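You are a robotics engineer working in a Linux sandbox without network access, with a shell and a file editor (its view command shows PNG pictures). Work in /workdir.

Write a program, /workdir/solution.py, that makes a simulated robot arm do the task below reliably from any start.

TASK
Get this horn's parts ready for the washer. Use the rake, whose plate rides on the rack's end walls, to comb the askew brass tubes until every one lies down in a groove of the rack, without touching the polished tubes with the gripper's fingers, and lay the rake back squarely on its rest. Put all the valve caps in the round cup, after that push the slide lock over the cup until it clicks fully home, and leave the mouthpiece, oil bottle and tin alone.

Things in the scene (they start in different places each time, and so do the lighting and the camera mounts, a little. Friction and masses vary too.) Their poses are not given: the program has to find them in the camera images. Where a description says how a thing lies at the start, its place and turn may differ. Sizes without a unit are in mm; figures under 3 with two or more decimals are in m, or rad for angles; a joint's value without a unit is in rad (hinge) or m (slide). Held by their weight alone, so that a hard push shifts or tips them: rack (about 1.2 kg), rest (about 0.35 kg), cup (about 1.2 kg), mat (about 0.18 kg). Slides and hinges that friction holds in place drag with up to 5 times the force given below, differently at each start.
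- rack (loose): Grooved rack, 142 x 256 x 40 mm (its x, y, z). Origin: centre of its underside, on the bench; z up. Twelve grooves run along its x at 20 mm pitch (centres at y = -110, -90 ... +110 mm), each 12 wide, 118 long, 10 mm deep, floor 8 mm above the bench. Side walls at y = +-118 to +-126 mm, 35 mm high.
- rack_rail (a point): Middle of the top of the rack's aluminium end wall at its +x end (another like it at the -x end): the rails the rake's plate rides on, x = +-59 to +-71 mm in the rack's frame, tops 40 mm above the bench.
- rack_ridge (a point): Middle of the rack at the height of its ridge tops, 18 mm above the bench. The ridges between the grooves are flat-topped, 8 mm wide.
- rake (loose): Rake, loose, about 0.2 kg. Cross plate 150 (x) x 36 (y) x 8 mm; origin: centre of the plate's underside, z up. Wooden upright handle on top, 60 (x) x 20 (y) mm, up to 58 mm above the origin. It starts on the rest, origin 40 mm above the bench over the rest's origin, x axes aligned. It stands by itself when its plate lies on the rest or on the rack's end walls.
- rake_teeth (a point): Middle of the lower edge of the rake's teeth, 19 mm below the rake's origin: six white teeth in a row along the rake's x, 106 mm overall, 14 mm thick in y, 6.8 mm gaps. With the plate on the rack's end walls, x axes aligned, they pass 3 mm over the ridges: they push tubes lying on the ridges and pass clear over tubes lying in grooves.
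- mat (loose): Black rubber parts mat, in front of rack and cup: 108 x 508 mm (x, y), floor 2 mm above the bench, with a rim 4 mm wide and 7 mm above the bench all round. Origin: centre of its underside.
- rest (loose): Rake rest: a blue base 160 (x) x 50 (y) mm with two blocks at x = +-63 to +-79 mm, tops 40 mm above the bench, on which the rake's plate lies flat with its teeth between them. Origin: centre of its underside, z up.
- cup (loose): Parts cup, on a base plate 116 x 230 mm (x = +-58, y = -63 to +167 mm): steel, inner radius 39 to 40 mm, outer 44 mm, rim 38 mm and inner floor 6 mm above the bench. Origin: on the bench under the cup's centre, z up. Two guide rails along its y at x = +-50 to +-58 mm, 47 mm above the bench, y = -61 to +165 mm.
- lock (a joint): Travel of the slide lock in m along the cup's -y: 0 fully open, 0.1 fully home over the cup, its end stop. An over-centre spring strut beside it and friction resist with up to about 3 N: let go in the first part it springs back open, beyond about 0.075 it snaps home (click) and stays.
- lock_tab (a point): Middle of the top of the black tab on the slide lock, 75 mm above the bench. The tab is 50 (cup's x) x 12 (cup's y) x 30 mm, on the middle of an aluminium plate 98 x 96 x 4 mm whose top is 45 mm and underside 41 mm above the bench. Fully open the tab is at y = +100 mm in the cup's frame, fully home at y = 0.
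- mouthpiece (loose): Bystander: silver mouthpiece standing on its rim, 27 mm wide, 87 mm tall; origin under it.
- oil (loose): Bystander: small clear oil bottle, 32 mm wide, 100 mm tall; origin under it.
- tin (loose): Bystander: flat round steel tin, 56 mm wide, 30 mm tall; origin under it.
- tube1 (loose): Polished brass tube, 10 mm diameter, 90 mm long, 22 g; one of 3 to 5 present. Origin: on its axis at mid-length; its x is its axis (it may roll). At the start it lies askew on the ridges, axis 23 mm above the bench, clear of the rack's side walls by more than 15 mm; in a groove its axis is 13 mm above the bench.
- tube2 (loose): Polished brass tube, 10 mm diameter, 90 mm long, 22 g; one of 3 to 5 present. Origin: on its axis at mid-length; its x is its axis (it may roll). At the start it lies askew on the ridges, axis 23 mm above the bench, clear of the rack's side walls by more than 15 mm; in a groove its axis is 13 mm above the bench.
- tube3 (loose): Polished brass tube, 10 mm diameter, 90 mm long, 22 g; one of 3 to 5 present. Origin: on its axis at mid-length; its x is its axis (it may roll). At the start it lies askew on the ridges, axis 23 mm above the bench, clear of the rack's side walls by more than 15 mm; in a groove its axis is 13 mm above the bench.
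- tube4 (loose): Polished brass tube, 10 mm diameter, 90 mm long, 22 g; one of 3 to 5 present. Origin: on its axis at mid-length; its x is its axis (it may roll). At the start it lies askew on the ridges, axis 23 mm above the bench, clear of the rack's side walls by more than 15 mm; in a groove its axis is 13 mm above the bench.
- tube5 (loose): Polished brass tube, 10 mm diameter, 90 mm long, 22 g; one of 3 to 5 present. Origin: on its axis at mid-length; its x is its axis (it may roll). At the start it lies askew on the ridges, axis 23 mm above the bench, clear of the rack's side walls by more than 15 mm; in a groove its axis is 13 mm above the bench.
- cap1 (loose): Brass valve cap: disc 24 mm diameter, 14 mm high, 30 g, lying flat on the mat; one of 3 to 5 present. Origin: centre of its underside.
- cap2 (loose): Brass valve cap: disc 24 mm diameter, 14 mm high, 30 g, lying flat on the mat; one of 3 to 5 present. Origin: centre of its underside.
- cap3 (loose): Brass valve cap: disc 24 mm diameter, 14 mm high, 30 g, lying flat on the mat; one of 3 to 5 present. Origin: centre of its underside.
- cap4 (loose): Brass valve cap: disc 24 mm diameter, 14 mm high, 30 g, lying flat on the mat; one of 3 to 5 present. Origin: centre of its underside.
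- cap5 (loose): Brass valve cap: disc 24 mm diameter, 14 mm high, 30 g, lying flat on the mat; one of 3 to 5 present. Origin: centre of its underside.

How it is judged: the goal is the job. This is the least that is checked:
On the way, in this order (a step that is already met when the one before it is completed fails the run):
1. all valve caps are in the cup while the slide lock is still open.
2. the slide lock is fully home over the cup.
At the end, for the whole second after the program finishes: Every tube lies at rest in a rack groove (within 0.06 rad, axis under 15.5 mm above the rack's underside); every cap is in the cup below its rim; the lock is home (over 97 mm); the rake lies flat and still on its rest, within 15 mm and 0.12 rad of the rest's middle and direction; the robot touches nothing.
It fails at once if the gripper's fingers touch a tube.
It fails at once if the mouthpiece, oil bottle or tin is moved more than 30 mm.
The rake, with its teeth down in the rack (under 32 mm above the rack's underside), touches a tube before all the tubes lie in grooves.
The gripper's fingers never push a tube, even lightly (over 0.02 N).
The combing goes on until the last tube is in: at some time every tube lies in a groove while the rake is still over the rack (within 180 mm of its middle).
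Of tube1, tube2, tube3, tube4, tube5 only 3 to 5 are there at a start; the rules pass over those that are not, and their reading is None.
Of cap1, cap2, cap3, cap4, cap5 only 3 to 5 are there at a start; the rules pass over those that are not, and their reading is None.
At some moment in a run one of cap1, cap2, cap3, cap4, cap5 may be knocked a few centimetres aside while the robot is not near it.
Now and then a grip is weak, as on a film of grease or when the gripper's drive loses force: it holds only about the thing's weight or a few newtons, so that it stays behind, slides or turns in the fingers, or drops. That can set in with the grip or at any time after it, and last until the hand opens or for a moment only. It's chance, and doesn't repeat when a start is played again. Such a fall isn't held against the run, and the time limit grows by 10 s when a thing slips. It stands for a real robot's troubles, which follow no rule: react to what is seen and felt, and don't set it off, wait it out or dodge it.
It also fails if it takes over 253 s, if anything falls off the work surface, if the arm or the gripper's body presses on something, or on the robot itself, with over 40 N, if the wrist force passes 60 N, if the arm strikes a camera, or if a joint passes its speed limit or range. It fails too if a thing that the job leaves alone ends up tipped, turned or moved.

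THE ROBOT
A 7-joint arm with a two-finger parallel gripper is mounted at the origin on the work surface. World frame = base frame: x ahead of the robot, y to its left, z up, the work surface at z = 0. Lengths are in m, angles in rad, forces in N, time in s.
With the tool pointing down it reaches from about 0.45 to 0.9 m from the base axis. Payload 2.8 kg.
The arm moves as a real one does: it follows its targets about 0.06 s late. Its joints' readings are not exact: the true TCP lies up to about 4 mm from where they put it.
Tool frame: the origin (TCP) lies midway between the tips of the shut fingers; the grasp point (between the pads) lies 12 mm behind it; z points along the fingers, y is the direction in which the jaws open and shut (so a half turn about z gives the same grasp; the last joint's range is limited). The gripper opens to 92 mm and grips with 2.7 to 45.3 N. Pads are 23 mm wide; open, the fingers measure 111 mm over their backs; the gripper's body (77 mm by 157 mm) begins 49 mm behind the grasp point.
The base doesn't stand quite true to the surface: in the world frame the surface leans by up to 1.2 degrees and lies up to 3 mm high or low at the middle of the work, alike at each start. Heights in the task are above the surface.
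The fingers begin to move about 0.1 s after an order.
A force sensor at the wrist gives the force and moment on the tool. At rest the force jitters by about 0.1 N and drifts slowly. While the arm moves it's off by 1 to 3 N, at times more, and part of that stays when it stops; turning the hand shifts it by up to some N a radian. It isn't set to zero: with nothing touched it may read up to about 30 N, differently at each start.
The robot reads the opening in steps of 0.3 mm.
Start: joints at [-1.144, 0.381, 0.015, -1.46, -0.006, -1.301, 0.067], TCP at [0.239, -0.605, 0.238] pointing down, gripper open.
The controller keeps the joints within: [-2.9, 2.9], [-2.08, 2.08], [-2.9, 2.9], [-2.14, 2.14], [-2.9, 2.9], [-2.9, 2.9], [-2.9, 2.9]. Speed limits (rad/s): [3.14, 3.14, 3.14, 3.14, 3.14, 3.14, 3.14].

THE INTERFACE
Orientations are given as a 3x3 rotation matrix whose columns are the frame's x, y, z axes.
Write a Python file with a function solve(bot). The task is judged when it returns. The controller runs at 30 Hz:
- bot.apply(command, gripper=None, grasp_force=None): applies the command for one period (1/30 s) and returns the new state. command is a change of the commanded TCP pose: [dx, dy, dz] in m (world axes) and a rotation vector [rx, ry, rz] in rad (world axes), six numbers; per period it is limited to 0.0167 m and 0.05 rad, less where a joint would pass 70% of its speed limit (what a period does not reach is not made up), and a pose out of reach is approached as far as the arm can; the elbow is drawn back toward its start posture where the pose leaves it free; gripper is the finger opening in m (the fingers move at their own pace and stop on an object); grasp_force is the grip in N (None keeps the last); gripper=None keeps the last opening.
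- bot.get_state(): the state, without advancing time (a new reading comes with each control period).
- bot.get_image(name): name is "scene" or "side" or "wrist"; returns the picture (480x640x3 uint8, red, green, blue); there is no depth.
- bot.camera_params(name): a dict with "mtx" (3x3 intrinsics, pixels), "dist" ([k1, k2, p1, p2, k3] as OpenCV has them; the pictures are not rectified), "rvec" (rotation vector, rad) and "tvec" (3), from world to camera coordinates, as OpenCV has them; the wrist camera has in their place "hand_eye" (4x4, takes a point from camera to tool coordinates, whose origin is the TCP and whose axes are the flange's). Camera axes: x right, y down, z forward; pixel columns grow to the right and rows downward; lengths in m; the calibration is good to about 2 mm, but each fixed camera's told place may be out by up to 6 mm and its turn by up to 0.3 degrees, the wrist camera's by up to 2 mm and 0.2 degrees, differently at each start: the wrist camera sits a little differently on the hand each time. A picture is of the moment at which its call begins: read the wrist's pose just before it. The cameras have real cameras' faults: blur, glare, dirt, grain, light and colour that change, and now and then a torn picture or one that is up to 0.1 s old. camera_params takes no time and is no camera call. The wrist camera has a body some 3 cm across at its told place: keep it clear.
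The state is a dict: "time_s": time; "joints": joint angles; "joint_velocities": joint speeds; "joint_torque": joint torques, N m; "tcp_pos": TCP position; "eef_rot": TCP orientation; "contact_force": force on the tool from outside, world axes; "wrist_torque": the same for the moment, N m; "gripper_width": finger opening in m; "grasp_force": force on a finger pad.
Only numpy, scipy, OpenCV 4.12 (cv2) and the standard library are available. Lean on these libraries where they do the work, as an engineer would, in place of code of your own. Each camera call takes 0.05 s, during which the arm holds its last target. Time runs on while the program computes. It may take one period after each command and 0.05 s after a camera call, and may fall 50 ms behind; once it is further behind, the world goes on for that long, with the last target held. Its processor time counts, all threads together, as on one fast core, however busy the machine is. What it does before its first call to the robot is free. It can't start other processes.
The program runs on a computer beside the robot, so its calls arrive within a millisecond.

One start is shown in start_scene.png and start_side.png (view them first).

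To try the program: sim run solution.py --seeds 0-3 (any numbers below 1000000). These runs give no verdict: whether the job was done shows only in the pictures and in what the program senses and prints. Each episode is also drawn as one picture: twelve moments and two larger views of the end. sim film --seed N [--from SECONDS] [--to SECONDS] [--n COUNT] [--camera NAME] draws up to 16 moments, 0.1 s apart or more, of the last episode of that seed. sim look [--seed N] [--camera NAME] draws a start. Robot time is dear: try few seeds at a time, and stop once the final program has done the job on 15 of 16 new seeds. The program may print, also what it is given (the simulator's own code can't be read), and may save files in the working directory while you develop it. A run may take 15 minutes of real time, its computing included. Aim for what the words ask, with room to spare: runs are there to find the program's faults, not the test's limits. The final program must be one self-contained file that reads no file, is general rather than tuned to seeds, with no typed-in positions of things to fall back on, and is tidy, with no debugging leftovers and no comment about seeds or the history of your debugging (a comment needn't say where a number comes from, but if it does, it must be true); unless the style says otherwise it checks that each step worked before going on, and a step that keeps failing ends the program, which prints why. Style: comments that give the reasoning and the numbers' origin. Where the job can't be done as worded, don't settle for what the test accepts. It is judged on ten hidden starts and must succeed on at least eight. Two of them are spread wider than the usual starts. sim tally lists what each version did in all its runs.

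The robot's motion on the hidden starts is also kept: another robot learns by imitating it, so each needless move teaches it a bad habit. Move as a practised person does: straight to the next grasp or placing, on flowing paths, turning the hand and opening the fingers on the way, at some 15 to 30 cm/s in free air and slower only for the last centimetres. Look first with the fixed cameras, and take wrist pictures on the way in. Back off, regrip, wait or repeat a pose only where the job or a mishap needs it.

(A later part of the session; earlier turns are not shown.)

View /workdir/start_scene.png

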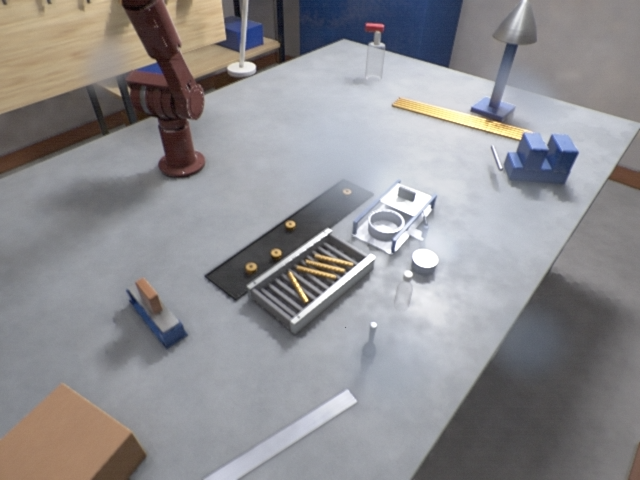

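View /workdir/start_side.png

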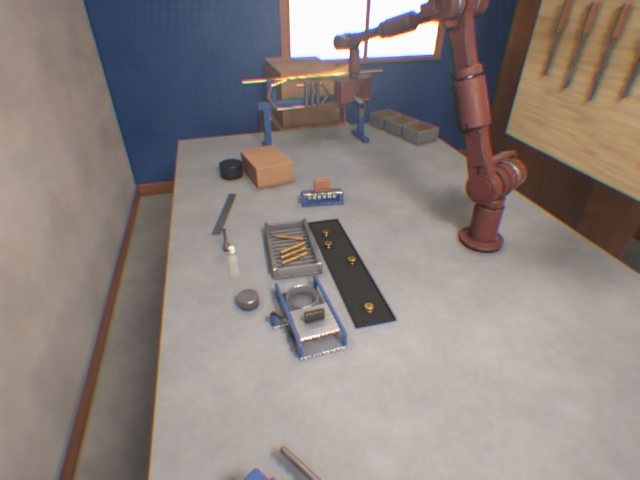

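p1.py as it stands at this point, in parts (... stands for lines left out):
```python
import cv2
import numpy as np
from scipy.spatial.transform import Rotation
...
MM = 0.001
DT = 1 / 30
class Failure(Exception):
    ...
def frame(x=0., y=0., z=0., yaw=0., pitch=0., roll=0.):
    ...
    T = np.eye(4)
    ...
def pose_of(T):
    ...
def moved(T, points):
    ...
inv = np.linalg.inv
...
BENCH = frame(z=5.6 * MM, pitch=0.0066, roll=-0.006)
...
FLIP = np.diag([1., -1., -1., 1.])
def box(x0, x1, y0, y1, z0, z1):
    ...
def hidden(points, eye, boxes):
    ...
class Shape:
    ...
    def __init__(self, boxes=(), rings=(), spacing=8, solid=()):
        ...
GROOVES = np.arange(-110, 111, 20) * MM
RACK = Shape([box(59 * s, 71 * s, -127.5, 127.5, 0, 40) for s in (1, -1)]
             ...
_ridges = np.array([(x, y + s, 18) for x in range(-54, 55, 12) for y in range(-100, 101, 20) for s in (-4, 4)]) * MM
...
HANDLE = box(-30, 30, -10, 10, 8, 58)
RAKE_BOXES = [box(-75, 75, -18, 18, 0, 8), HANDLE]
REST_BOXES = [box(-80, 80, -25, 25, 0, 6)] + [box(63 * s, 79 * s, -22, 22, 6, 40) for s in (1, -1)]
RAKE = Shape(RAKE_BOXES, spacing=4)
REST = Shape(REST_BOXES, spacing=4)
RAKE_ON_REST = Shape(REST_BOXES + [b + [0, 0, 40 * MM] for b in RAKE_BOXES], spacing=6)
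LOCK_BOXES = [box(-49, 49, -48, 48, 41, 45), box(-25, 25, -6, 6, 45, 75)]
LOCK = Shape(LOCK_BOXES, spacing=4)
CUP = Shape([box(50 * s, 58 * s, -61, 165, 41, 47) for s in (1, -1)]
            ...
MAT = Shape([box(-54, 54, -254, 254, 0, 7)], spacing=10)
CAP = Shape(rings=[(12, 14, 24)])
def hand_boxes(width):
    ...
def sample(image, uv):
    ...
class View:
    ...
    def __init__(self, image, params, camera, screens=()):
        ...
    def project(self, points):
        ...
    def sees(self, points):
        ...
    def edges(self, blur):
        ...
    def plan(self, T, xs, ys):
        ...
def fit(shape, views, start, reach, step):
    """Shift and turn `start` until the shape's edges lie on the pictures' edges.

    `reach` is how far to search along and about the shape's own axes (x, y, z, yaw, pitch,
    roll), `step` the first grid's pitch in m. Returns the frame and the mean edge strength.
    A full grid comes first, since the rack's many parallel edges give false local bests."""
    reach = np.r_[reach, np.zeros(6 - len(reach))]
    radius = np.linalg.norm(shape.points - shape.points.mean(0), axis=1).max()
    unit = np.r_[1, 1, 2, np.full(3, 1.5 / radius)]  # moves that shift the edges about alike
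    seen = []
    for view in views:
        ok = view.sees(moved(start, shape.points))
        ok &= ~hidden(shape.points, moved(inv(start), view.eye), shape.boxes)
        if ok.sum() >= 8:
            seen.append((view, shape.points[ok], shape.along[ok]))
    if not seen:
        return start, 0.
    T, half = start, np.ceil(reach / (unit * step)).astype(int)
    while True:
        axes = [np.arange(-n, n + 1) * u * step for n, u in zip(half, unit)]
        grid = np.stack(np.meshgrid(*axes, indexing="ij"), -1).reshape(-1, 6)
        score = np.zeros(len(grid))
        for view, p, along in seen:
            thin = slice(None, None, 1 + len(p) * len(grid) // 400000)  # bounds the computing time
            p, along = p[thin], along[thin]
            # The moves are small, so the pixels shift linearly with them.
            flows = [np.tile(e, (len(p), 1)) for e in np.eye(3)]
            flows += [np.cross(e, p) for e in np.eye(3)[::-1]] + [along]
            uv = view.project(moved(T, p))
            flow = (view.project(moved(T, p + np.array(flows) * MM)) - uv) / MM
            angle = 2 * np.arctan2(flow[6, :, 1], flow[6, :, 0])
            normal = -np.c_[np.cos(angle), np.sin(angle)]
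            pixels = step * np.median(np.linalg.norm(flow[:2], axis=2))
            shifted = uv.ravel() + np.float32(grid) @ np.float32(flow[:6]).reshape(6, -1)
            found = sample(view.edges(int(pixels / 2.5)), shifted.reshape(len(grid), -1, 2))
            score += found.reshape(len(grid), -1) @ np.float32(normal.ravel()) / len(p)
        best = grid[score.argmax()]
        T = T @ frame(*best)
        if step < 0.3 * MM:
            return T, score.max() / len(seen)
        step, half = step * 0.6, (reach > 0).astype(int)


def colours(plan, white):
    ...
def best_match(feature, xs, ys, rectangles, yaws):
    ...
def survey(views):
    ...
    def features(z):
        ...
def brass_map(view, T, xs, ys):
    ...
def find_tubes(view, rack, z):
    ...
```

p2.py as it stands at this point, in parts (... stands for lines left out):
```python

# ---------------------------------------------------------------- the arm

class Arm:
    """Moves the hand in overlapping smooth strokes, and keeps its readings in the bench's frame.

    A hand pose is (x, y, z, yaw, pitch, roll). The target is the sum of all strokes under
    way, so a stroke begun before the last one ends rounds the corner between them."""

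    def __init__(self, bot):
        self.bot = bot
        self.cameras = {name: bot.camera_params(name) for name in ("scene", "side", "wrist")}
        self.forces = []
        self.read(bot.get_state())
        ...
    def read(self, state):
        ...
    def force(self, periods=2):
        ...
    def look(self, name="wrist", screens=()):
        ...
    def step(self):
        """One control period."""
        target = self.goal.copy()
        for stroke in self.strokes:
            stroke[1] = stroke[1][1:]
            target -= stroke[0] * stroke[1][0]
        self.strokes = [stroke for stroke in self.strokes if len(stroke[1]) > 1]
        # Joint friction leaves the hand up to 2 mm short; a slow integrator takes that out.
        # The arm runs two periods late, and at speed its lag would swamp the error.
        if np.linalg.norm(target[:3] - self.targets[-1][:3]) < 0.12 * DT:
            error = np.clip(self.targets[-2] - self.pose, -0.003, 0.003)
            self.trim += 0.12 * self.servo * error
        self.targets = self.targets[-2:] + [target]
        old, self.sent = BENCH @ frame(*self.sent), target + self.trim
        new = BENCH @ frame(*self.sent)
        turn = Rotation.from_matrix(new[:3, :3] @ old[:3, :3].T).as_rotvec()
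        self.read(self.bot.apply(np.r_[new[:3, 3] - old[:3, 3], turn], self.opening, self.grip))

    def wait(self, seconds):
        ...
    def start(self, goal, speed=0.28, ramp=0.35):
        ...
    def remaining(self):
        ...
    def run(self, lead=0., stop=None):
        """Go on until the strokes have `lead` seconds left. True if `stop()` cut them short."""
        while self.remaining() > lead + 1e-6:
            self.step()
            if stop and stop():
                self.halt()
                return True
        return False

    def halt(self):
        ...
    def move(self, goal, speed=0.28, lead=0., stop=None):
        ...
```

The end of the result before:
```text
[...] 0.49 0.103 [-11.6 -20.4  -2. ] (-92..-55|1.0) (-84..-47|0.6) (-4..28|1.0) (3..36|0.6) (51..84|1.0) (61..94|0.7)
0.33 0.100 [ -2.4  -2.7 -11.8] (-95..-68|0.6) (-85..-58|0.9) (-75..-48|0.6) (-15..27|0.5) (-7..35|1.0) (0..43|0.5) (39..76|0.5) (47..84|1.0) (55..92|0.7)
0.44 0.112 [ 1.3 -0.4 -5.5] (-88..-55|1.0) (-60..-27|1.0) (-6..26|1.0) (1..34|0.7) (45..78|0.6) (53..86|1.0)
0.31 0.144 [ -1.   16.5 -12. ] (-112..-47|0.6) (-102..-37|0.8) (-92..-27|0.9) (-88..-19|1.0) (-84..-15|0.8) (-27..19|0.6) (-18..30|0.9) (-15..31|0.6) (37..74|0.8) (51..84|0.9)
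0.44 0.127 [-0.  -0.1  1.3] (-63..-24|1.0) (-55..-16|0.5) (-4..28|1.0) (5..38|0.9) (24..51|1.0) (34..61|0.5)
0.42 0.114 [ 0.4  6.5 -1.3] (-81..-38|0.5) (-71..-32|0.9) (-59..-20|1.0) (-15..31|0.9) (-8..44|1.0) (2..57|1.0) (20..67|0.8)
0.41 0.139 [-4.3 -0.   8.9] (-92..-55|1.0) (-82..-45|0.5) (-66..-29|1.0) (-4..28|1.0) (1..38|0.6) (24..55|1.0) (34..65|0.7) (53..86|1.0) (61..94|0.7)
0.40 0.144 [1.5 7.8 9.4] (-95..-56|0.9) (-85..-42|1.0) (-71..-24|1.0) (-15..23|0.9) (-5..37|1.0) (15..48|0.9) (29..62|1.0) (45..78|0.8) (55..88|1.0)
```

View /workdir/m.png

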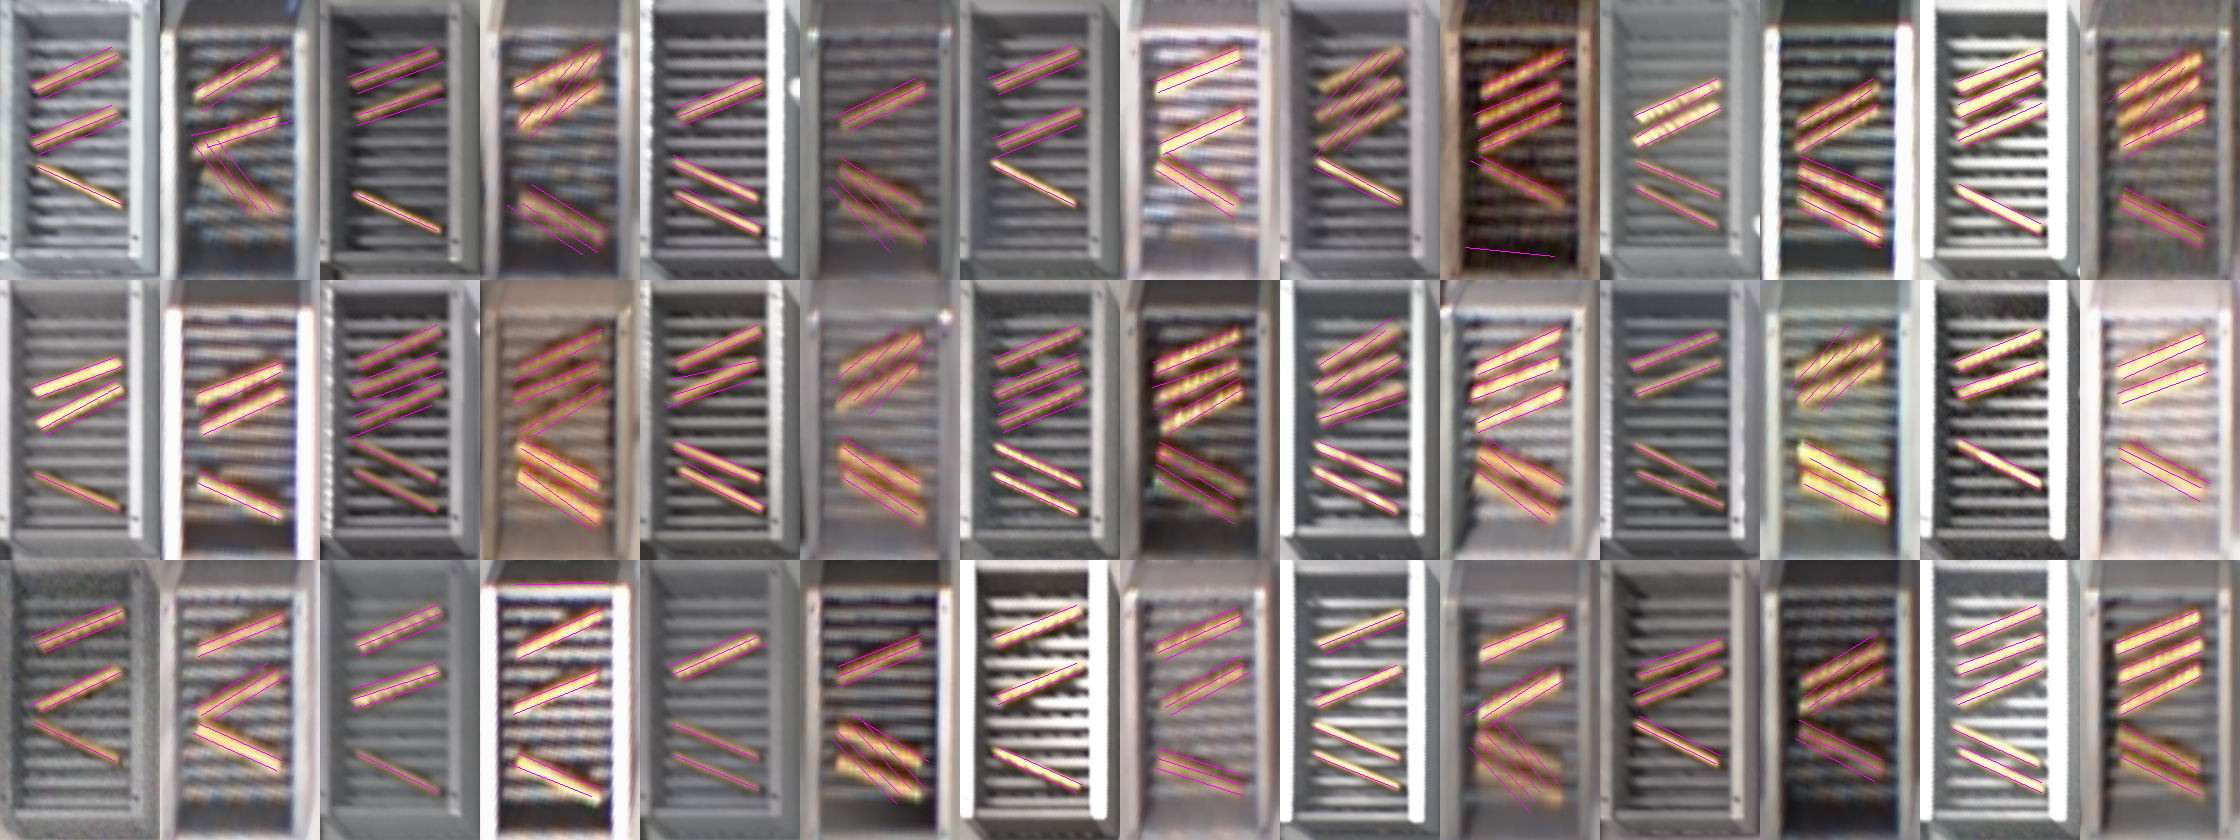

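```bash
cd /workdir; cat > solution.py <<'E'
"""Comb the tubes into the rack, put the valve caps in the cup and push the lock home.

The fixed cameras find everything to about a centimetre. On the way in to each grasp or
placing, the wrist camera refines that by fitting the thing's known edges; colour is only
used to pick out brass, wood and blue, because the wrist picture is often burnt out.
Heights that matter are felt with the force sensor. Sizes come from the task's description
unless a comment says otherwise.
"""
import cv2
import numpy as np
from scipy import ndimage
from scipy.spatial.transform import Rotation

cv2.setNumThreads(1)

MM = 0.001
DT = 1 / 30
inv = np.linalg.inv


class Failure(Exception):
    """A step keeps failing; the message says why."""


class Slipped(Exception):
    """The rake is no longer properly in the hand."""


# ---------------------------------------------------------------- frames

def frame(x=0., y=0., z=0., yaw=0., pitch=0., roll=0.):
    T = np.eye(4)
    T[:3, :3] = Rotation.from_euler("ZYX", [yaw, pitch, roll]).as_matrix()
    T[:3, 3] = x, y, z
    return T


def pose_of(T):
    """The inverse of frame(): (x, y, z, yaw, pitch, roll)."""
    return np.r_[T[:3, 3], Rotation.from_matrix(T[:3, :3]).as_euler("ZYX")]


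def moved(T, points):
    return np.asarray(points) @ T[:3, :3].T + T[:3, 3]


def on_bench(T):
    """T's place and heading, flat on the bench."""
    x, y, _, yaw = pose_of(T)[:4]
    return frame(x, y, 0, yaw)


def within(T, points, x0, x1, y0, y1):
    """Which points are over a rectangle (mm) in the frame T?"""
    p = moved(inv(T), points) / MM
    return (p[..., 0] > x0) & (p[..., 0] < x1) & (p[..., 1] > y0) & (p[..., 1] < y1)


def grid(xs, ys, z=0.):
    x, y = np.meshgrid(xs, ys)
    return np.dstack([x, y, np.full(x.shape, z)])


# All work is done in the bench's frame. Its lean and height against the base are alike at
# each start; these figures come from touching the bench with the shut fingers.
BENCH = frame(z=5.6 * MM, pitch=0.0066, roll=-0.006)
# The "hand" frame is the tool frame turned over, so that a hand pointing down is level.
FLIP = np.diag([1., -1., -1., 1.])


# ---------------------------------------------------------------- shapes (in mm)

def box(x0, x1, y0, y1, z0, z1):
    return np.sort([[x0, y0, z0], [x1, y1, z1]], axis=0) * MM


def hidden(points, eye, boxes):
    """Which points does one of the boxes hide from the eye? (The usual slab test.)"""
    if not len(boxes):
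        return np.zeros(len(points), bool)
    boxes = np.asarray(boxes) + np.array([[0.3], [-0.3]]) * MM  # a box mustn't hide its own rim
    t = (boxes[:, :, None] - eye) / (points - eye + 1e-9)
    enter = np.minimum(t[:, 0], t[:, 1]).max(-1)
    leave = np.maximum(t[:, 0], t[:, 1]).min(-1)
    return ((enter < leave) & (enter < 1) & (leave > 0)).any(0)


class Shape:
    """Points along a thing's edges, and the edges' directions.

    The edges are those of `boxes`, level `rings` (radius, height, count of points) and
    `lines` (from, to). The boxes and the `solid` boxes hide what is behind them."""

    def __init__(self, spacing, boxes=(), rings=(), lines=(), solid=()):
        self.boxes = [*boxes, *solid]
        lines = [np.array(line) * MM for line in lines]
        for lo, hi in boxes:
            lines += [[np.where(np.insert(corner, axis, end), hi, lo) for end in (0, 1)]
                      for axis in range(3) for corner in np.ndindex(2, 2)]
        points, along = [], []
        for a, b in lines:
            length = np.linalg.norm(b - a)
            n = int(length / (spacing * MM) + 0.3)
            points += [a + (b - a) * (i + 0.5) / n for i in range(n)]
            along += [(b - a) / length] * n
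        for radius, z, n in rings:
            for a in np.arange(n) * 2 * np.pi / n:
                points.append(np.array([radius * np.cos(a), radius * np.sin(a), z]) * MM)
                along.append([-np.sin(a), np.cos(a), 0])
        order = np.random.default_rng(0).permutation(len(points))  # so any first few are a fair sample
        self.points, self.along = np.array(points)[order], np.array(along)[order]


SIDES = (1, -1)
GROOVES = np.arange(-110, 111, 20) * MM
RACK = Shape(6, [box(59 * s, 71 * s, -128, 128, 0, 40) for s in SIDES]
             + [box(-59, 59, 118 * s, 126 * s, 0, 35) for s in SIDES],
             lines=[[(-59, y + 4 * s, 18), (59, y + 4 * s, 18)] for y in range(-100, 101, 20) for s in SIDES],
             solid=[box(-60, 60, -119, 119, 0, 18)])
RAKE = Shape(4, [box(-75, 75, -18, 18, 0, 8), box(-30, 30, -10, 10, 8, 58)])
# The thickness of the rest's base, the width of its blocks, the depth of the cup's rails and
# the dark spot on a cap are not given; they are estimated from wrist pictures.
REST = Shape(4, [box(-80, 80, -25, 25, 0, 6)] + [box(63 * s, 79 * s, -22, 22, 6, 40) for s in SIDES])
RAKE_ON_REST = Shape(5, REST.boxes + [b + [0, 0, 40 * MM] for b in RAKE.boxes])
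LOCK = Shape(4, [box(-49, 49, -48, 48, 41, 45), box(-25, 25, -6, 6, 45, 75)])
RAILS = Shape(4, [box(50 * s, 58 * s, -61, 165, 41, 47) for s in SIDES])
CUP = Shape(6, RAILS.boxes + [b + [0, 100 * MM, 0] for b in LOCK.boxes], rings=[(39.5, 38, 40), (44, 38, 40)])
MAT = Shape(8, [box(-54, 54, -254, 254, 0, 7)])
CAP = Shape(4, rings=[(12, 14, 28), (3.5, 14, 10)])


def hand_boxes(width):
    """What the wrist camera sees of the gripper's body and fingers, in the hand frame."""
    w = width / MM / 2
    return ([box(-41, 0, -130, 130, 60, 130)]
            + [box(-12, 12, s * (w - 2), s * (w + 12), -1, 60) for s in SIDES]
            + [box(-14, 14, s * (w - 2), s * (w + 48), 48, 60) for s in SIDES])


# ---------------------------------------------------------------- pictures

def sample(image, uv):
    """An image's values at a 2-D array of pixel positions; zero outside it."""
    return cv2.remap(image, np.ascontiguousarray(uv, np.float32), None, cv2.INTER_LINEAR)


class View:
    """One picture, with the camera's place and the things (frame, boxes) that block its sight."""

    def __init__(self, image, params, camera, screens=()):
        self.image, self.K, self.dist = image, np.float32(params["mtx"]), params["dist"]
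        self.camera, self.screens = camera, list(screens)
        self.edge_maps = {}

    def project(self, points):
        """As cv2.projectPoints, which is too slow here as it also works out Jacobians."""
        p = moved(inv(self.camera), points).astype(np.float32)
        depth = np.maximum(p[..., 2], 0.01)
        x, y = p[..., 0] / depth, p[..., 1] / depth
        k1, k2, p1, p2, k3 = map(float, self.dist)
        r2 = np.minimum(x * x + y * y, 2.5)  # the lens model means nothing far outside the picture
        k = 1 + r2 * (k1 + r2 * (k2 + r2 * k3))
        uv = np.stack([x * k + 2 * p1 * x * y + p2 * (r2 + 2 * x * x),
                       y * k + 2 * p2 * x * y + p1 * (r2 + 2 * y * y)], -1)
        return uv * np.diag(self.K)[:2] + self.K[:2, 2]

    def sees(self, points, more_screens=()):
        uv = self.project(points)
        ok = ((uv > 3) & (uv < np.array(self.image.shape[1::-1]) - 4)).all(-1)
        for T, boxes in [*self.screens, *more_screens]:
            ok &= ~hidden(moved(inv(T), points), moved(inv(T), self.camera[:3, 3]), boxes)
        return ok

    def edges(self, blur):
        """Edge strength (0 to 1) and direction, as a vector of twice the gradient's angle.

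        Doubling the angle drops the edge's sign, which glare often reverses, and lets
        clutter of mixed directions cancel. The strength saturates, so that a faint edge
        counts nearly as much as a glaring one."""
        if not self.edge_maps:
            smooth = cv2.GaussianBlur(self.image.astype(np.float32), (5, 5), 0.8)
            gx, gy = cv2.Sobel(smooth, -1, 1, 0, scale=1 / 8), cv2.Sobel(smooth, -1, 0, 1, scale=1 / 8)
            mean = np.full((1, 3), 1 / 3, np.float32)
            c, s = cv2.transform(gx * gx - gy * gy, mean), cv2.transform(2 * gx * gy, mean)
            size = np.sqrt(cv2.magnitude(c, s)) + 1e-3
            gain = 1 / (size * (size + 12))  # half strength at 12 grey levels a pixel
            self.edge_maps[0] = cv2.merge([c * gain, s * gain])
        if blur not in self.edge_maps:
            self.edge_maps[blur] = cv2.GaussianBlur(self.edge_maps[0], (0, 0), blur)
        return self.edge_maps[blur]

    def plan(self, points):
        """The picture laid onto a grid of points, white-balanced, and where they are in sight.

        Bench, metal and mat are all grey and fill most of any plan, so the median tint is grey."""
        plan = cv2.GaussianBlur(sample(self.image, self.project(points)).astype(np.float32), (3, 3), 0)
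        coarse = points[::2, ::2]
        seen = self.sees(coarse.reshape(-1, 3)).reshape(coarse.shape[:2])
        if seen.any():
            rgb = plan[::2, ::2][seen] + 1
            plan /= np.median(rgb / rgb.mean(1, keepdims=True), axis=0)
        seen = seen.repeat(2, 0).repeat(2, 1)[:plan.shape[0], :plan.shape[1]]
        return plan * seen[..., None], seen


def brass(plan):
    """0 to 1 for brass or wood. Unlike the red arm, they have more green than blue."""
    r, g, b = cv2.split(plan)
    return np.clip(3 * np.minimum(r - b, 2 * (g - b)) / (r + 25), 0, 1)  # the 25 damps dark grain


def blue(plan):
    r, _, b = cv2.split(plan)
    return np.clip(3 * (b - r) / (b + 25), 0, 1)


def fit(shape, views, start, reach, step=2 * MM):
    """Shift and turn `start` until the shape's edges lie on the pictures' edges.

    `reach` is how far to search along and about the shape's own axes (x, y, z, yaw, pitch,
    roll). Returns the frame and the mean edge strength, about 0.4 for a true fit. Parallel
    edges give false local bests, so a full grid is scored and its three best peaks refined."""
    reach = np.r_[reach, np.zeros(6 - len(reach))]
    radius = np.linalg.norm(shape.points - shape.points.mean(0), axis=1).max()
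    unit = np.r_[1, 1, 2, np.full(3, 1.5 / radius)]  # moves that shift the edges about alike
    seen = [(view, view.sees(moved(start, shape.points), [(start, shape.boxes)])) for view in views]
    seen = [(view, shape.points[ok], shape.along[ok]) for view, ok in seen if ok.sum() >= 8]
    if not seen:
        return start, 0.

    def search(T, half, pitch):
        axes = [np.arange(-n, n + 1) * u * pitch for n, u in zip(half, unit)]
        moves = np.stack(np.meshgrid(*axes, indexing="ij"), -1)
        flat, score = np.float32(moves.reshape(-1, 6)), 0
        for view, p, along in seen:
            n = min(max(500000 // len(flat), 100), 400)  # bounds the computing time
            p, along = p[:n], along[:n]
            # The moves are small, so the pixels shift linearly with them.
            nudges = [np.broadcast_to(e, p.shape) for e in np.eye(3)]
            nudges += [p @ np.cross(e, np.eye(3)) for e in np.eye(3)[::-1]] + [along]
            uv = view.project(moved(T, p))
            flow = (view.project(moved(T, p + np.array(nudges) * MM)) - uv) / MM
            angle = 2 * np.arctan2(flow[6, :, 1], flow[6, :, 0])
            across = -np.c_[np.cos(angle), np.sin(angle)].ravel()
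            blur = min(int(pitch * np.linalg.norm(flow[:2], axis=2).mean() / 2.5), 4)
            shifted = uv.ravel() + flat @ flow[:6].reshape(6, -1)
            found = sample(view.edges(blur), shifted.reshape(len(flat), -1, 2))
            score = score + found.reshape(len(flat), -1) @ across / len(p) / len(seen)
        return moves, score.reshape(moves.shape[:-1])

    def refine(T, pitches):
        for pitch in pitches:
            moves, score = search(T, (reach > 0).astype(int), pitch)
            T = T @ frame(*moves.reshape(-1, 6)[score.argmax()])
        return T, float(score.max())

    moves, score = search(start, np.ceil(reach / (unit * step) - 1e-6).astype(int), step)
    peaks = score == ndimage.maximum_filter(score, 3)
    rough = [refine(start @ frame(*move), (0.6 * step, 0.35 * step))
             for move in moves[peaks][np.argsort(-score[peaks])[:3]]]
    return refine(best_of(rough)[0], (0.35 * step, 0.2 * step, 0.1 * step))


def best_of(fits):
    return max(fits, key=lambda found: found[1])


def best_match(feature, points, rectangles, yaws):
    """Where rectangles (x0, x1, y0, y1 in mm, weight) best cover a feature map over `points`."""
    cell = (points[0, 1, 0] - points[0, 0, 0]) / MM
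    n = int(max(np.hypot(np.abs(r[:2]).max(), np.abs(r[2:4]).max()) for r in rectangles) / cell) + 1
    around = grid(*[np.arange(-n, n + 1) * cell * MM] * 2)
    matches = []
    for yaw in yaws:
        masks = [(within(frame(yaw=yaw), around, *r[:4]), r[4]) for r in rectangles]
        kernel = sum(mask * weight / mask.sum() for mask, weight in masks)
        _, top, _, (i, j) = cv2.minMaxLoc(cv2.filter2D(np.float32(feature), -1, np.float32(kernel)))
        matches.append((frame(*points[j, i, :2], 0, yaw), top))
    return best_of(matches)[0]


def survey(views):
    """Find mat, cup, rest and rack in the fixed cameras' pictures, and each camera's error.

    Colour gives each thing a first place in plans of the bench within the arm's reach;
    the edge fit then settles place and turn."""
    points = grid(np.arange(0.25, 0.9, 0.006), np.arange(-0.6, 0.6, 0.006))
    yaws = np.arange(-0.8, 0.81, 0.1)

    def plans(z):
        return [view.plan(points + [0, 0, z * MM])[0] for view in views]

    def settle(name, fits):
        T, score = best_of(fits)
        if score < 0.15:
            raise Failure(f"the fixed cameras don't show the {name}")
        return T

    dark = np.mean([np.clip(1 - g / np.median(g), 0, 0.5) * (g > 0) for g in (p.mean(2) for p in plans(4))], 0)
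    mat = best_match(dark, points, [(-54, 54, -254, 254, 2), (-75, 75, -275, 275, -1.5)], yaws)
    # The cameras disagree by up to 2 cm. The mat has the clearest outline, so each camera
    # is shifted to see it at their mean place.
    mats = [settle("mat", [fit(MAT, [view], mat, (0.02, 0.03, 0, 0.07), 3 * MM)]) for view in views]
    mat = frame(*np.mean([pose_of(T) for T in mats], axis=0))
    errors = [frame(*(mat - T)[:3, 3]) for T in mats]
    for view, error in zip(views, errors):
        view.camera = error @ view.camera

    rails = np.mean([blue(p) for p in plans(43)], 0)
    cup = best_match(rails, points, [(48, 60, -61, 165, 1), (-60, -48, -61, 165, 1), (-35, 35, -61, 165, -2)], yaws)
    cup = settle("cup", [fit(CUP, views, cup, (0.015, 0.03, 0, 0.1), 3 * MM)])

    # The rake's handle is the only wood that stands over something blue.
    low, wood = plans(20), [brass(p) for p in plans(75)]
    blues = np.mean([blue(p) for p in low], 0)
    handle = best_match(cv2.blur(blues, (9, 9)) * np.min(wood, 0), points, [(-30, 30, -15, 15, 1)], [0])
    near = within(handle, points, -110, 110, -70, 70)
    rest = best_match((blues + np.min(wood, 0)) * near, points, [(-80, 80, -25, 25, 1)], yaws)
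    rest = settle("rake", [fit(RAKE_ON_REST, views, rest, (0.025, 0.025, 0, 0.25), 3 * MM)])

    # The tubes are the thin brass that both cameras agree on, off the mat.
    thin = np.min([cv2.morphologyEx(brass(p), cv2.MORPH_TOPHAT, np.ones((7, 7))) for p in low], 0)
    thin *= ~near & ~within(mat, points, -65, 65, -265, 265)
    rack = best_match(thin, points, [(-45, 45, -95, 95, 1)], [0])
    rack = settle("rack", [fit(RACK, views, rack @ frame(yaw=yaw), (0.02, 0.055, 0, 0.1), 3.5 * MM)
                           for yaw in (-0.4, -0.2, 0, 0.2, 0.4)])
    return mat, cup, rest, rack, errors


def find_tubes(view, rack, z):
    """Rows of (y, angle) in the rack's frame for the tubes in sight, taking their height as z.

    Wherever a 90 mm tube lies in the 118 mm rack, it covers most of the middle 72 mm."""
    xs, ys = np.arange(-36, 37, 3) * MM, np.arange(-118, 119, 1.5) * MM
    strip = brass(view.plan(moved(rack, grid(xs, ys, z)))[0])
    strip /= max(np.percentile(strip, 97), 0.35)
    angles = np.arange(-0.9, 0.91, 0.02)
    rows = (ys[:, None] + np.tan(angles)[:, None, None] * xs - ys[0]) / (1.5 * MM)
    lines = np.stack([np.broadcast_to(np.arange(len(xs)), rows.shape), rows], -1).astype(np.float32)
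    tubes = []
    for _ in range(5):
        cover = sample(cv2.blur(strip, (1, 5)), lines.reshape(-1, len(xs), 2)).mean(1).reshape(rows.shape[:2])
        a, j = np.unravel_index(cover.argmax(), cover.shape)
        if cover[a, j] < 0.4:
            break
        tubes.append((ys[j], angles[a]))
        strip[abs(np.arange(len(ys))[:, None] - rows[a, j]) < 7.5] = 0  # rub out 11 mm each side
    return np.reshape(sorted(tubes), (-1, 2))


def find_caps(view, mat, area, xs, ys, z):
    """Places of cap-like spots in a plan of `area` at height z, the clearest first.

    Glare turns a cap white or cyan, so on the black mat anything bright counts as well."""
    points = moved(area, grid(xs, ys, z))
    plan, seen = view.plan(points)
    ground = cv2.medianBlur(np.uint8(np.clip(plan, 0, 255)), 25).astype(np.float32)
    bright = np.clip((plan - ground).max(2) / 50 - 0.3, 0, 1)
    bright *= within(mat, points, -48, 48, -248, 248) & ndimage.binary_erosion(seen, iterations=8, border_value=1)
    like = np.maximum(brass(plan), bright)
    r = np.linalg.norm(grid(*[np.arange(-13, 14) * 2.] * 2), axis=2)  # the plans have 2 mm cells
    disc, ring = r <= 11, (r > 19) & (r <= 26)
    spot = cv2.filter2D(like, -1, np.float32(disc / disc.sum() - ring / ring.sum()))
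    caps = []
    while spot.max() > 0.3 and len(caps) < 12:
        j, i = np.unravel_index(spot.argmax(), spot.shape)
        caps.append(points[j, i])
        cv2.circle(spot, (int(i), int(j)), 10, 0, -1)
    return caps


def span(lo, hi):
    return np.arange(lo, hi + 1, 2) * MM


# ---------------------------------------------------------------- the arm

class Arm:
    """Moves the hand in overlapping smooth strokes, and keeps its readings in the bench's frame.

    The target is the sum of all strokes under way, so a stroke begun before the last one
    ends rounds the corner between them, and a correction blends into the motion."""

    def __init__(self, bot):
        self.bot = bot
        self.lenses = {name: bot.camera_params(name) for name in ("scene", "side", "wrist")}
        self.cameras = {}
        for name in ("scene", "side"):
            T = np.eye(4)
            T[:3, :3] = Rotation.from_rotvec(self.lenses[name]["rvec"]).as_matrix()
            T[:3, 3] = self.lenses[name]["tvec"]
            self.cameras[name] = inv(T @ BENCH)
        self.forces = []
        self.read(bot.get_state())
        self.goal, self.sent = self.pose.copy(), self.pose.copy()
        self.targets = [self.pose.copy()] * 2
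        self.strokes = []
        self.trim = np.zeros(6)
        self.pressing = False
        self.opening = self.grip = None

    def read(self, state):
        tool = np.eye(4)
        tool[:3, :3], tool[:3, 3] = state["eef_rot"], state["tcp_pos"]
        self.hand = inv(BENCH) @ tool @ FLIP
        self.pose = pose_of(self.hand)
        self.width = state["gripper_width"]
        self.forces = self.forces[-9:] + [state["contact_force"]]

    def force(self, periods=2):
        return np.mean(self.forces[-periods:], axis=0)

    def look(self, name="wrist"):
        self.read(self.bot.get_state())
        lens, image = self.lenses[name], self.bot.get_image(name)
        if name != "wrist":
            return View(image, lens, self.cameras[name])
        return View(image, lens, self.hand @ FLIP @ lens["hand_eye"], [(self.hand, hand_boxes(self.width))])

    def step(self):
        """One control period."""
        self.strokes = [(change, left[1:]) for change, left in self.strokes if len(left) > 1]
        target = self.goal - sum(change * left[0] for change, left in self.strokes)
        # Joint friction leaves the hand about 2 mm short; a slow integrator takes that out.
        # It rests along axes that move fast, where lag swamps the error, and in z while
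        # something is pressed down. The arm runs two periods late.
        active = abs(target - self.targets[-1]) < 0.08 * DT
        active[2] &= not self.pressing
        self.trim += 0.12 * active * np.clip(self.targets[-2] - self.pose, -0.003, 0.003)
        self.targets = [self.targets[-1], target]
        old, self.sent = BENCH @ frame(*self.sent), target + self.trim
        new = BENCH @ frame(*self.sent)
        turn = Rotation.from_matrix(new[:3, :3] @ old[:3, :3].T).as_rotvec()
        self.read(self.bot.apply(np.r_[new[:3, 3] - old[:3, 3], turn], self.opening, self.grip))

    def wait(self, seconds):
        for _ in range(round(seconds / DT)):
            self.step()

    def start(self, goal, speed=0.28):
        """Begin a stroke to the frame `goal`; it speeds up and slows down over 0.35 s at most."""
        change = pose_of(goal) - self.goal
        cruise = max(np.linalg.norm(change[:3]) / speed, np.linalg.norm(change[3:]) / 0.9)
        ramp = np.clip(np.sqrt(cruise * speed / 0.8), 0.13, min(0.35, 0.13 + speed))
        total = max(cruise, ramp) + ramp
        t = np.linspace(0, total, round(total / DT) * 2 + 1)[1::2]
        pace = np.sin(np.pi / 2 * np.minimum(np.minimum(t, total - t) / ramp, 1)) ** 2
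        self.strokes.append((change, 1 - np.r_[0, np.cumsum(pace)] / pace.sum()))
        self.goal = self.goal + change

    def remaining(self):
        return max([len(left) - 1 for _, left in self.strokes], default=0) * DT

    def run(self, lead=0., stop=None):
        """Go on until the strokes have `lead` seconds left. True if `stop()` cut them short."""
        while self.remaining() > lead + 1e-6:
            self.step()
            if stop and stop():
                self.goal, self.strokes = self.targets[-1].copy(), []
                return True
        return False

    def move(self, goal, speed=0.28, lead=0., stop=None):
        self.start(goal, speed)
        return self.run(lead, stop)

    def above(self, z):
        """The present goal at another height."""
        return frame(*self.goal[:2], z, *self.goal[3:])

    def glide_in(self, goal, drop, stop=None):
        """Swing over to `goal` and curve into a descent by `drop`, to take a picture there.

        The sideways motion is over by then, so a picture that is 0.1 s old errs only in
        height, to which the fits are least sensitive. True if `stop()` cut it short."""
        if self.move(goal, lead=0.25, stop=stop):
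            return True
        self.start(self.above(self.goal[2] - drop), drop / 0.35)
        return self.run(0.12, stop)

    def lower(self, goal, speed, limit):
        """Move to `goal` unless the hand meets `limit` newtons first; True if it did."""
        free = self.force(4)
        met = self.move(goal, speed, stop=lambda: np.linalg.norm(self.force() - free) > limit)
        if met:
            self.goal[:3] = self.pose[:3]  # lets go of the push that has built up
        return met

    def close(self, grip):
        """Shut the fingers until they stop. They start 0.1 s late."""
        self.opening, self.grip = 0., grip
        self.wait(0.17)
        for _ in range(30):
            before = self.width
            self.step()
            if before - self.width < 0.5 * MM:
                break

    def open(self, width):
        self.opening = width
        for _ in range(30):
            self.step()
            if self.width > width - 2 * MM:
                break


def lean(place):
    """Pitch for the hand at `place`. The elbow runs out of bend with the wrist nearer than
    0.46 m to the base axis, so there the hand, about 0.3 m long, reaches inward instead."""
    return np.clip((0.465 - np.hypot(*place[:2])) / 0.3, 0, 0.35)


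# ---------------------------------------------------------------- the job

RAIL_TOP = 40 * MM     # of both the rack and the rest
RAKE_GRIP = 18 * MM    # fingertips over the rake's origin: deep, but 10 mm off its plate
RAKE_CARRY = 100 * MM  # the plate clears the tallest bystander
COMB_END = 108 * MM    # the teeth, 14 mm thick, are then 3 mm from a side wall
CAP_CARRY = 80 * MM    # a held cap clears the cup's rails and the lock's tab
CAP_OPENING = 46 * MM  # 11 mm to spare on each side of a cap
# Five caps fit on the cup's floor in a ring, about 3 mm from the wall and from each other.
CAP_RING = 23.5 * MM


def plan_pass(tubes, seated):
    """Choose a combing pass (from y, to y) for askew `tubes`, given the `seated` ones' y.

    A pushed tube swings about its leading end and drops into one of the next free grooves.
    One that runs out of grooves would be trapped on top of another against the wall. So if
    the tubes behind the first haven't three grooves each to choose from in either
    direction, a short pass first brings the outer tubes in, making room for the way back."""
    free = np.array([g for g in GROOVES if not np.any(abs(seated - g) < 10 * MM)])
    half = 45 * MM * abs(np.sin(tubes[:, 1]))
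    options = []
    for way in (-1, 1):
        fronts = np.sort(way * tubes[:, 0] + half)[::-1]
        spare = min([np.sum(way * free > front) - k for k, front in enumerate(fronts) if k], default=9)
        rear = (way * tubes[:, 0] - half).min() - 5 * MM
        if rear > -COMB_END + 5 * MM:  # the teeth fit in behind them
            options.append((spare, way * max(rear - 22 * MM, -COMB_END), way))
    if not options:
        raise Failure("tubes lie against both side walls, where the rake can't get behind them")
    spare, start, way = max(options, key=lambda option: min(option[0], 4))
    if spare >= 3 or len(options) == 1:
        return [(start, way * COMB_END)]
    return [(options[1][1], -35 * MM), (options[0][1], -COMB_END)]


class Job:
    def __init__(self, bot):
        self.arm = arm = Arm(bot)
        views = [arm.look(name) for name in arm.cameras]
        self.mat, self.cup, self.rest, self.rack, errors = survey(views)
        for name, error in zip(arm.cameras, errors):
            arm.cameras[name] = error @ arm.cameras[name]
        self.caps = self.caps_in(views)
        # The scene camera looks more steeply into the rack than the side camera.
        tubes = find_tubes(views[0], self.rack, 23 * MM)
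        self.passes = plan_pass(tubes, np.zeros(0)) if len(tubes) else [(COMB_END, -COMB_END)]
        self.rake = self.rest @ frame(z=RAIL_TOP)  # where it was last seen
        self.held = None  # its frame in the hand's
        print('DBG', *[pose_of(T)[[0, 1, 3]] * 1e3 for T in (self.mat, self.cup, self.rest, self.rack)], '\nDBG', tubes.T * 1e3, self.passes, len(self.caps))

    def refit(self, name, shape, view, guess, reach):
        """A thing's frame by the wrist camera; a poor picture is taken again."""
        for _ in range(3):
            T, score = fit(shape, [view], guess, reach)
            print('DBG', name, pose_of(T)[:4] * 1e3, '%.2f' % score, 't=%.1f' % self.arm.bot.get_state()['time_s'])
            if score > 0.2:
                return T
            self.arm.run()
            screens, view = view.screens[1:], self.arm.look()
            view.screens += screens
            reach = np.multiply(reach, 1.5)
        raise Failure(f"the wrist camera can't make out the {name}")

    # ------------------------------------------------------------ rake

    def rake_lost(self):
        return self.arm.width < 15 * MM  # the handle is 20 mm thick

    def hand_for(self, rake):
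        return rake @ inv(self.held)

    def grip_rake(self):
        """Shut the hand on the handle of the rake at self.rake."""
        arm = self.arm
        arm.lower(self.rake @ frame(z=RAKE_GRIP, pitch=lean(self.rake[:3, 3])), 0.14, 12)
        arm.close(40)
        if self.rake_lost() or arm.width > 25 * MM:
            raise Slipped("the fingers didn't shut on the handle")
        x, _, z, _, pitch, _ = pose_of(inv(arm.hand) @ self.rake)
        self.held = frame(x, 0, z, 0, pitch)  # the flat pads centre and square it
        self.first_held = self.held

    def take_rake(self):
        arm = self.arm
        arm.opening = 56 * MM
        arm.glide_in(self.rake @ frame(z=110 * MM, pitch=lean(self.rake[:3, 3])), 25 * MM)
        view = arm.look()
        self.rest = on_bench(self.refit("rake", RAKE_ON_REST, view, self.rest, (0.014, 0.014, 0.004, 0.1)))
        self.rake = self.rest @ frame(z=RAIL_TOP)
        # This picture shows the rack's near end, which the rake will hide later on.
        rack, score = fit(RACK, [view], self.rack, (0.012, 0.012, 0.003, 0.04))
        print('DBG rack0', pose_of(rack)[:4] * 1e3, '%.2f' % score)
        if score > 0.3:
            self.rack = on_bench(rack)
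        self.grip_rake()

    def check_hold(self, view):
        """Measure the rake in the hand. True if it has slid or turned since it was gripped.

        Rake and rack are then seen by the same camera, so its mounting error cancels."""
        arm = self.arm
        if self.rake_lost():
            raise Slipped("the rake has left the fingers")
        rake, score = fit(RAKE, [view], arm.hand @ self.held, (0.006, 0.003, 0.006, 0, 0.04), 1.5 * MM)
        print('DBG held', pose_of(inv(arm.hand) @ rake) * 1e3, '%.2f' % score)
        if score < 0.3:  # between flat pads it can only slide in x and z, and pitch
            starts = [arm.hand @ frame(z=-z * MM, pitch=pitch) @ self.first_held
                      for z in (0, 12, 24, 36) for pitch in (-0.4, -0.2, 0, 0.2, 0.4)]
            rake, score = best_of([(rake, score)] + [fit(RAKE, [view], T, (0.012, 0, 0.006, 0, 0.1), 3 * MM)
                                                     for T in starts])
        self.held = inv(arm.hand) @ rake
        view.screens.append((rake, RAKE.boxes))
        shift = pose_of(inv(self.first_held) @ self.held)
        if abs(shift[4]) < 0.04:  # so little pitch is within the fit's own error
            self.held = self.held @ frame(pitch=-shift[4])
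        return np.hypot(shift[0], shift[2]) > 6 * MM or abs(shift[4]) > 0.06

    def lift_rake(self, z):
        arm = self.arm
        rise = z - (arm.hand @ self.held)[2, 3]
        if arm.move(arm.above(arm.goal[2] + rise), 0.2, lead=0.2, stop=self.rake_lost):
            raise Slipped("the rake stayed behind")

    def carry_rake(self, T):
        """Bring the rake in over T, and take a picture there."""
        if self.arm.glide_in(self.hand_for(T @ frame(z=RAKE_CARRY)), 18 * MM, self.rake_lost):
            raise Slipped("the rake fell")
        return self.arm.look()

    def set_rake_down(self, T):
        """Lower the plate onto the rails over T. True if it touched at their height."""
        arm = self.arm
        # The teeth reach the top of the rack's walls 19 mm above; the sideways correction ends first.
        arm.move(self.hand_for(T @ frame(z=RAIL_TOP + 21 * MM)), 0.12, lead=0.1)
        self.unloaded = arm.force(6)
        met = arm.move(self.hand_for(T @ frame(z=RAIL_TOP + 7 * MM)), 0.07, lead=0.13,
                       stop=lambda: (arm.force() - self.unloaded)[2] > 5)
        if not met:
            met = arm.move(self.hand_for(T @ frame(z=RAIL_TOP - 5 * MM)), 0.022,
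                           stop=lambda: (arm.force(1) - self.unloaded)[2] > 3)
        arm.goal[2] = arm.pose[2]
        high = (inv(T) @ arm.hand @ self.held)[2, 3] - RAIL_TOP
        print('DBG down', met, pose_of(inv(T) @ arm.hand @ self.held) * 1e3)
        return high < 4 * MM  # teeth standing on a tube hold it 7 mm high

    def sweep(self, distance):
        """Slide the rake along the rails, pressing lightly. True if it got all the way."""
        arm = self.arm
        along = self.rack[:3, 1] * np.sign(distance)
        level = arm.goal[2]

        def jammed():
            force = arm.force(3) - self.unloaded
            # Aim at 2.5 N down; the arm gives about 3 N a millimetre. The bounds keep a
            # false reading or a slipping grip from taking the hand far off the level.
            arm.goal[2] = np.clip(arm.goal[2] + np.clip(force[2] - 2.5, -3, 5) * 0.04 * MM,
                                  level - 3 * MM, level + 3 * MM)
            self.dbg.append(np.r_[-force @ along, force[2], (arm.pose[2] - level) * 1e3])
            # Combing takes under 3 N; much more would shove the 1.2 kg rack.
            return -force @ along > 6.5 or self.rake_lost()

        self.dbg = []
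        arm.pressing = True
        # Slowly: a tube that is struck rolls past the free grooves.
        stuck = arm.move(frame(*along * abs(distance)) @ frame(*arm.goal), 0.055, stop=jammed)
        arm.pressing = False
        print('DBG sweep', stuck, np.min(self.dbg, 0), np.mean(self.dbg, 0), np.max(self.dbg, 0), pose_of(inv(self.rack) @ arm.hand @ self.held) * 1e3)
        if stuck:
            arm.move(frame(*-along * 3 * MM) @ arm.hand, 0.05)
        return not stuck

    def comb(self):
        arm = self.arm
        for _ in range(8):
            start, end = self.passes[0]
            self.lift_rake(RAKE_CARRY)
            view = self.carry_rake(self.rack @ frame(y=start))
            self.check_hold(view)
            rack = self.refit("rack", RACK, view, self.rack, (0.008, 0.008, 0.003, 0.03))
            self.rack = on_bench(rack)
            if not self.set_rake_down(rack @ frame(y=start)):
                raise Failure("not down")
            self.sweep(end - start)
            self.passes.pop(0)
            if not self.passes:
                self.lift_rake(RAKE_CARRY)
                view = arm.look()
                self.check_hold(view)
                print('DBG tubes', find_tubes(view, self.rack, 15 * MM).T * 1e3)
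                return

    def return_rake(self):
        arm = self.arm
        view = self.carry_rake(self.rest)
        self.check_hold(view)
        self.set_rake_down(self.rest)
        arm.open(CAP_OPENING)
        arm.move(arm.above(RAIL_TOP + 80 * MM), lead=0.17)
        view = arm.look()
        T, score = fit(RAKE, [view], self.rest @ frame(z=RAIL_TOP), (0.01, 0.01, 0.01, 0.05))
        print('DBG placed', pose_of(inv(self.rest) @ T) * 1e3, score)

    # ------------------------------------------------------------ caps

    def caps_in(self, views):
        """Caps on and beside the mat in the fixed cameras' pictures."""
        caps = []
        for view in views:
            for cap in find_caps(view, self.mat, self.mat, span(-110, 90), span(-300, 300), 10 * MM):
                if within(self.mat, cap, -54, 54, -254, 254) and all(np.linalg.norm(cap - c) > 0.02 for c in caps):
                    caps.append(cap)
        return caps

    def move_caps(self):
        arm = self.arm
        caps = sorted(self.caps, key=lambda cap: cap[1])
        yaw = pose_of(self.cup)[3]
        for k, guess in enumerate(caps):
            pitch = lean(guess)
            arm.opening = CAP_OPENING
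            arm.glide_in(frame(*guess[:2], CAP_CARRY, yaw, pitch), 22 * MM)
            view = arm.look()
            found = find_caps(view, self.mat, frame(*guess[:2]), span(-80, 80), span(-100, 100), 11 * MM)
            cap = min(found, key=lambda c: np.linalg.norm(c - guess))
            T, score = fit(CAP, [view], frame(*cap[:2], 2 * MM), (0.007, 0.007), 1.5 * MM)
            print('DBG cap', guess * 1e3, cap * 1e3, T[:3, 3] * 1e3, '%.2f' % score, len(found), pitch)
            arm.move(frame(*T[:2, 3], 25 * MM, yaw, pitch), 0.15, lead=0.17)
            met = arm.lower(frame(*T[:2, 3], 8 * MM, yaw, pitch), 0.07, 6)
            arm.close(20)
            print('DBG grip', met, arm.width * 1e3, arm.pose * 1e3)
            arm.move(arm.above(CAP_CARRY), lead=0.25)
            a = -np.pi / 2 + k * 2 * np.pi / 5
            slot = frame(CAP_RING * np.cos(a), CAP_RING * np.sin(a), 0, 0, pitch)
            arm.glide_in(self.cup @ frame(z=CAP_CARRY) @ slot, 15 * MM)
            view = arm.look()
            self.cup = on_bench(self.refit("cup", CUP, view, self.cup, (0.012, 0.012, 0.004, 0.04)))
            met = arm.lower(self.cup @ frame(z=42 * MM) @ slot, 0.1, 6)
            print('DBG release', met, arm.width * 1e3)
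            arm.open(31 * MM)
            arm.move(arm.above(CAP_CARRY), lead=0.22)

    def close_lock(self):
        arm = self.arm
        arm.move(arm.above(0.095), lead=0.15)
        arm.look()
        arm.opening = 0
        arm.move(self.cup @ frame(y=128 * MM, z=95 * MM), lead=0.2)
        arm.move(self.cup @ frame(y=128 * MM, z=58 * MM), lead=0.1)
        free = arm.force(6)
        log = []

        def stop():
            f = self.cup[:3, :3].T @ (arm.force() - free)
            log.append(np.r_[(inv(self.cup) @ arm.hand)[1, 3] * 1e3, f[1]])
            return f[1] > 15
        arm.move(self.cup @ frame(y=17 * MM, z=58 * MM), 0.08, stop=stop)
        print('DBG', np.array(log)[::2].T)
        arm.move(self.cup @ frame(y=25 * MM, z=110 * MM))
        view = arm.look()
        cup, s1 = fit(RAILS, [view], self.cup, (0.006, 0.01, 0.003, 0.03))
        lock, s2 = fit(LOCK, [view], cup, (0.002, 0.02))
        print('DBG lock', pose_of(inv(self.cup) @ cup) * 1e3, pose_of(inv(cup) @ lock) * 1e3, s1, s2)


def solve(bot):
    try:
        job = Job(bot)
        job.take_rake()
        job.comb()
        job.return_rake()
        job.move_caps()
        job.close_lock()
    except Failure as why:
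        print("Stopped:", why)
E
cat > t1.py <<'E'
exec(open('solution.py').read())
import pickle,glob,time,sys
def fixedv(p,im):
    T=np.eye(4);T[:3,:3]=cv2.Rodrigues(p['rvec'])[0];T[:3,3]=p['tvec']
    return View(im,p,inv(BENCH)@inv(T))
def draw(v,items,sc=2):
    im=cv2.resize(v.image[...,::-1],None,fx=sc,fy=sc,interpolation=cv2.INTER_CUBIC)
    for sh,T in items:
        ok=v.sees(moved(T,sh.points),[(T,sh.boxes)])
        for u in v.project(moved(T,sh.points[ok])): cv2.circle(im,tuple(np.round((u+.5)*sc-.5).astype(int)),1,(255,0,255),-1)
    return im
def wv(D,k):
    n,s,im=D['im'][k]
    if n!='wrist': return fixedv(D['cp'][n],im)
    T=np.eye(4);T[:3,:3]=s['eef_rot'];T[:3,3]=s['tcp_pos'];T=inv(BENCH)@T
    v=View(im,D['cp'][n],T@D['cp'][n]['hand_eye'],[(T@FLIP,hand_boxes(s['gripper_width']))]);v.hand=T@FLIP;v.t=s['time_s'];v.w=s['gripper_width'];return v
def tile(o,c,name='m.png'):
    o=list(o)
    while len(o)%c:o.append(o[0]*0)
    cv2.imwrite(name,np.vstack([np.hstack(o[i:i+c]) for i in range(0,len(o),c)]))
np.set_printoptions(precision=1,suppress=True,linewidth=190)
if __name__=='__main__':
  o=[]
  for f in sorted(glob.glob('f/*')):
   for k in (0,1):
    D=pickle.load(open(f,'rb'));vs=[fixedv(D[n][0],D[n][1][k]) for n in('scene','side')]
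    t=time.process_time();mat,cup,rest,rack,err=survey(vs)
    J=Job.__new__(Job);J.mat,J.cup,J.rest,J.rack=mat,cup,rest,rack;caps=J.caps_in(vs);tb=find_tubes(vs[0],rack,.023);t=time.process_time()-t
    print('%.2f'%t,*[pose_of(T)[[0,1,3]]*1e3 for T in (cup,rest,rack)],err[0][:2,3]*1e3,len(caps),tb[:,0]*1e3,(np.array(plan_pass(tb,np.zeros(0)))*1e3).round().tolist())
    if k:o.append(draw(vs[0],[(RAKE_ON_REST,rest),(Shape(6,RACK.boxes[:4],solid=RACK.boxes[4:]),rack),(CUP,cup),(MAT,mat)]+[(CAP,frame(*c[:2])) for c in caps],2)[260:780,300:940])
  tile(o,4)
E
OMP_NUM_THREADS=1 python3 t1.py
```

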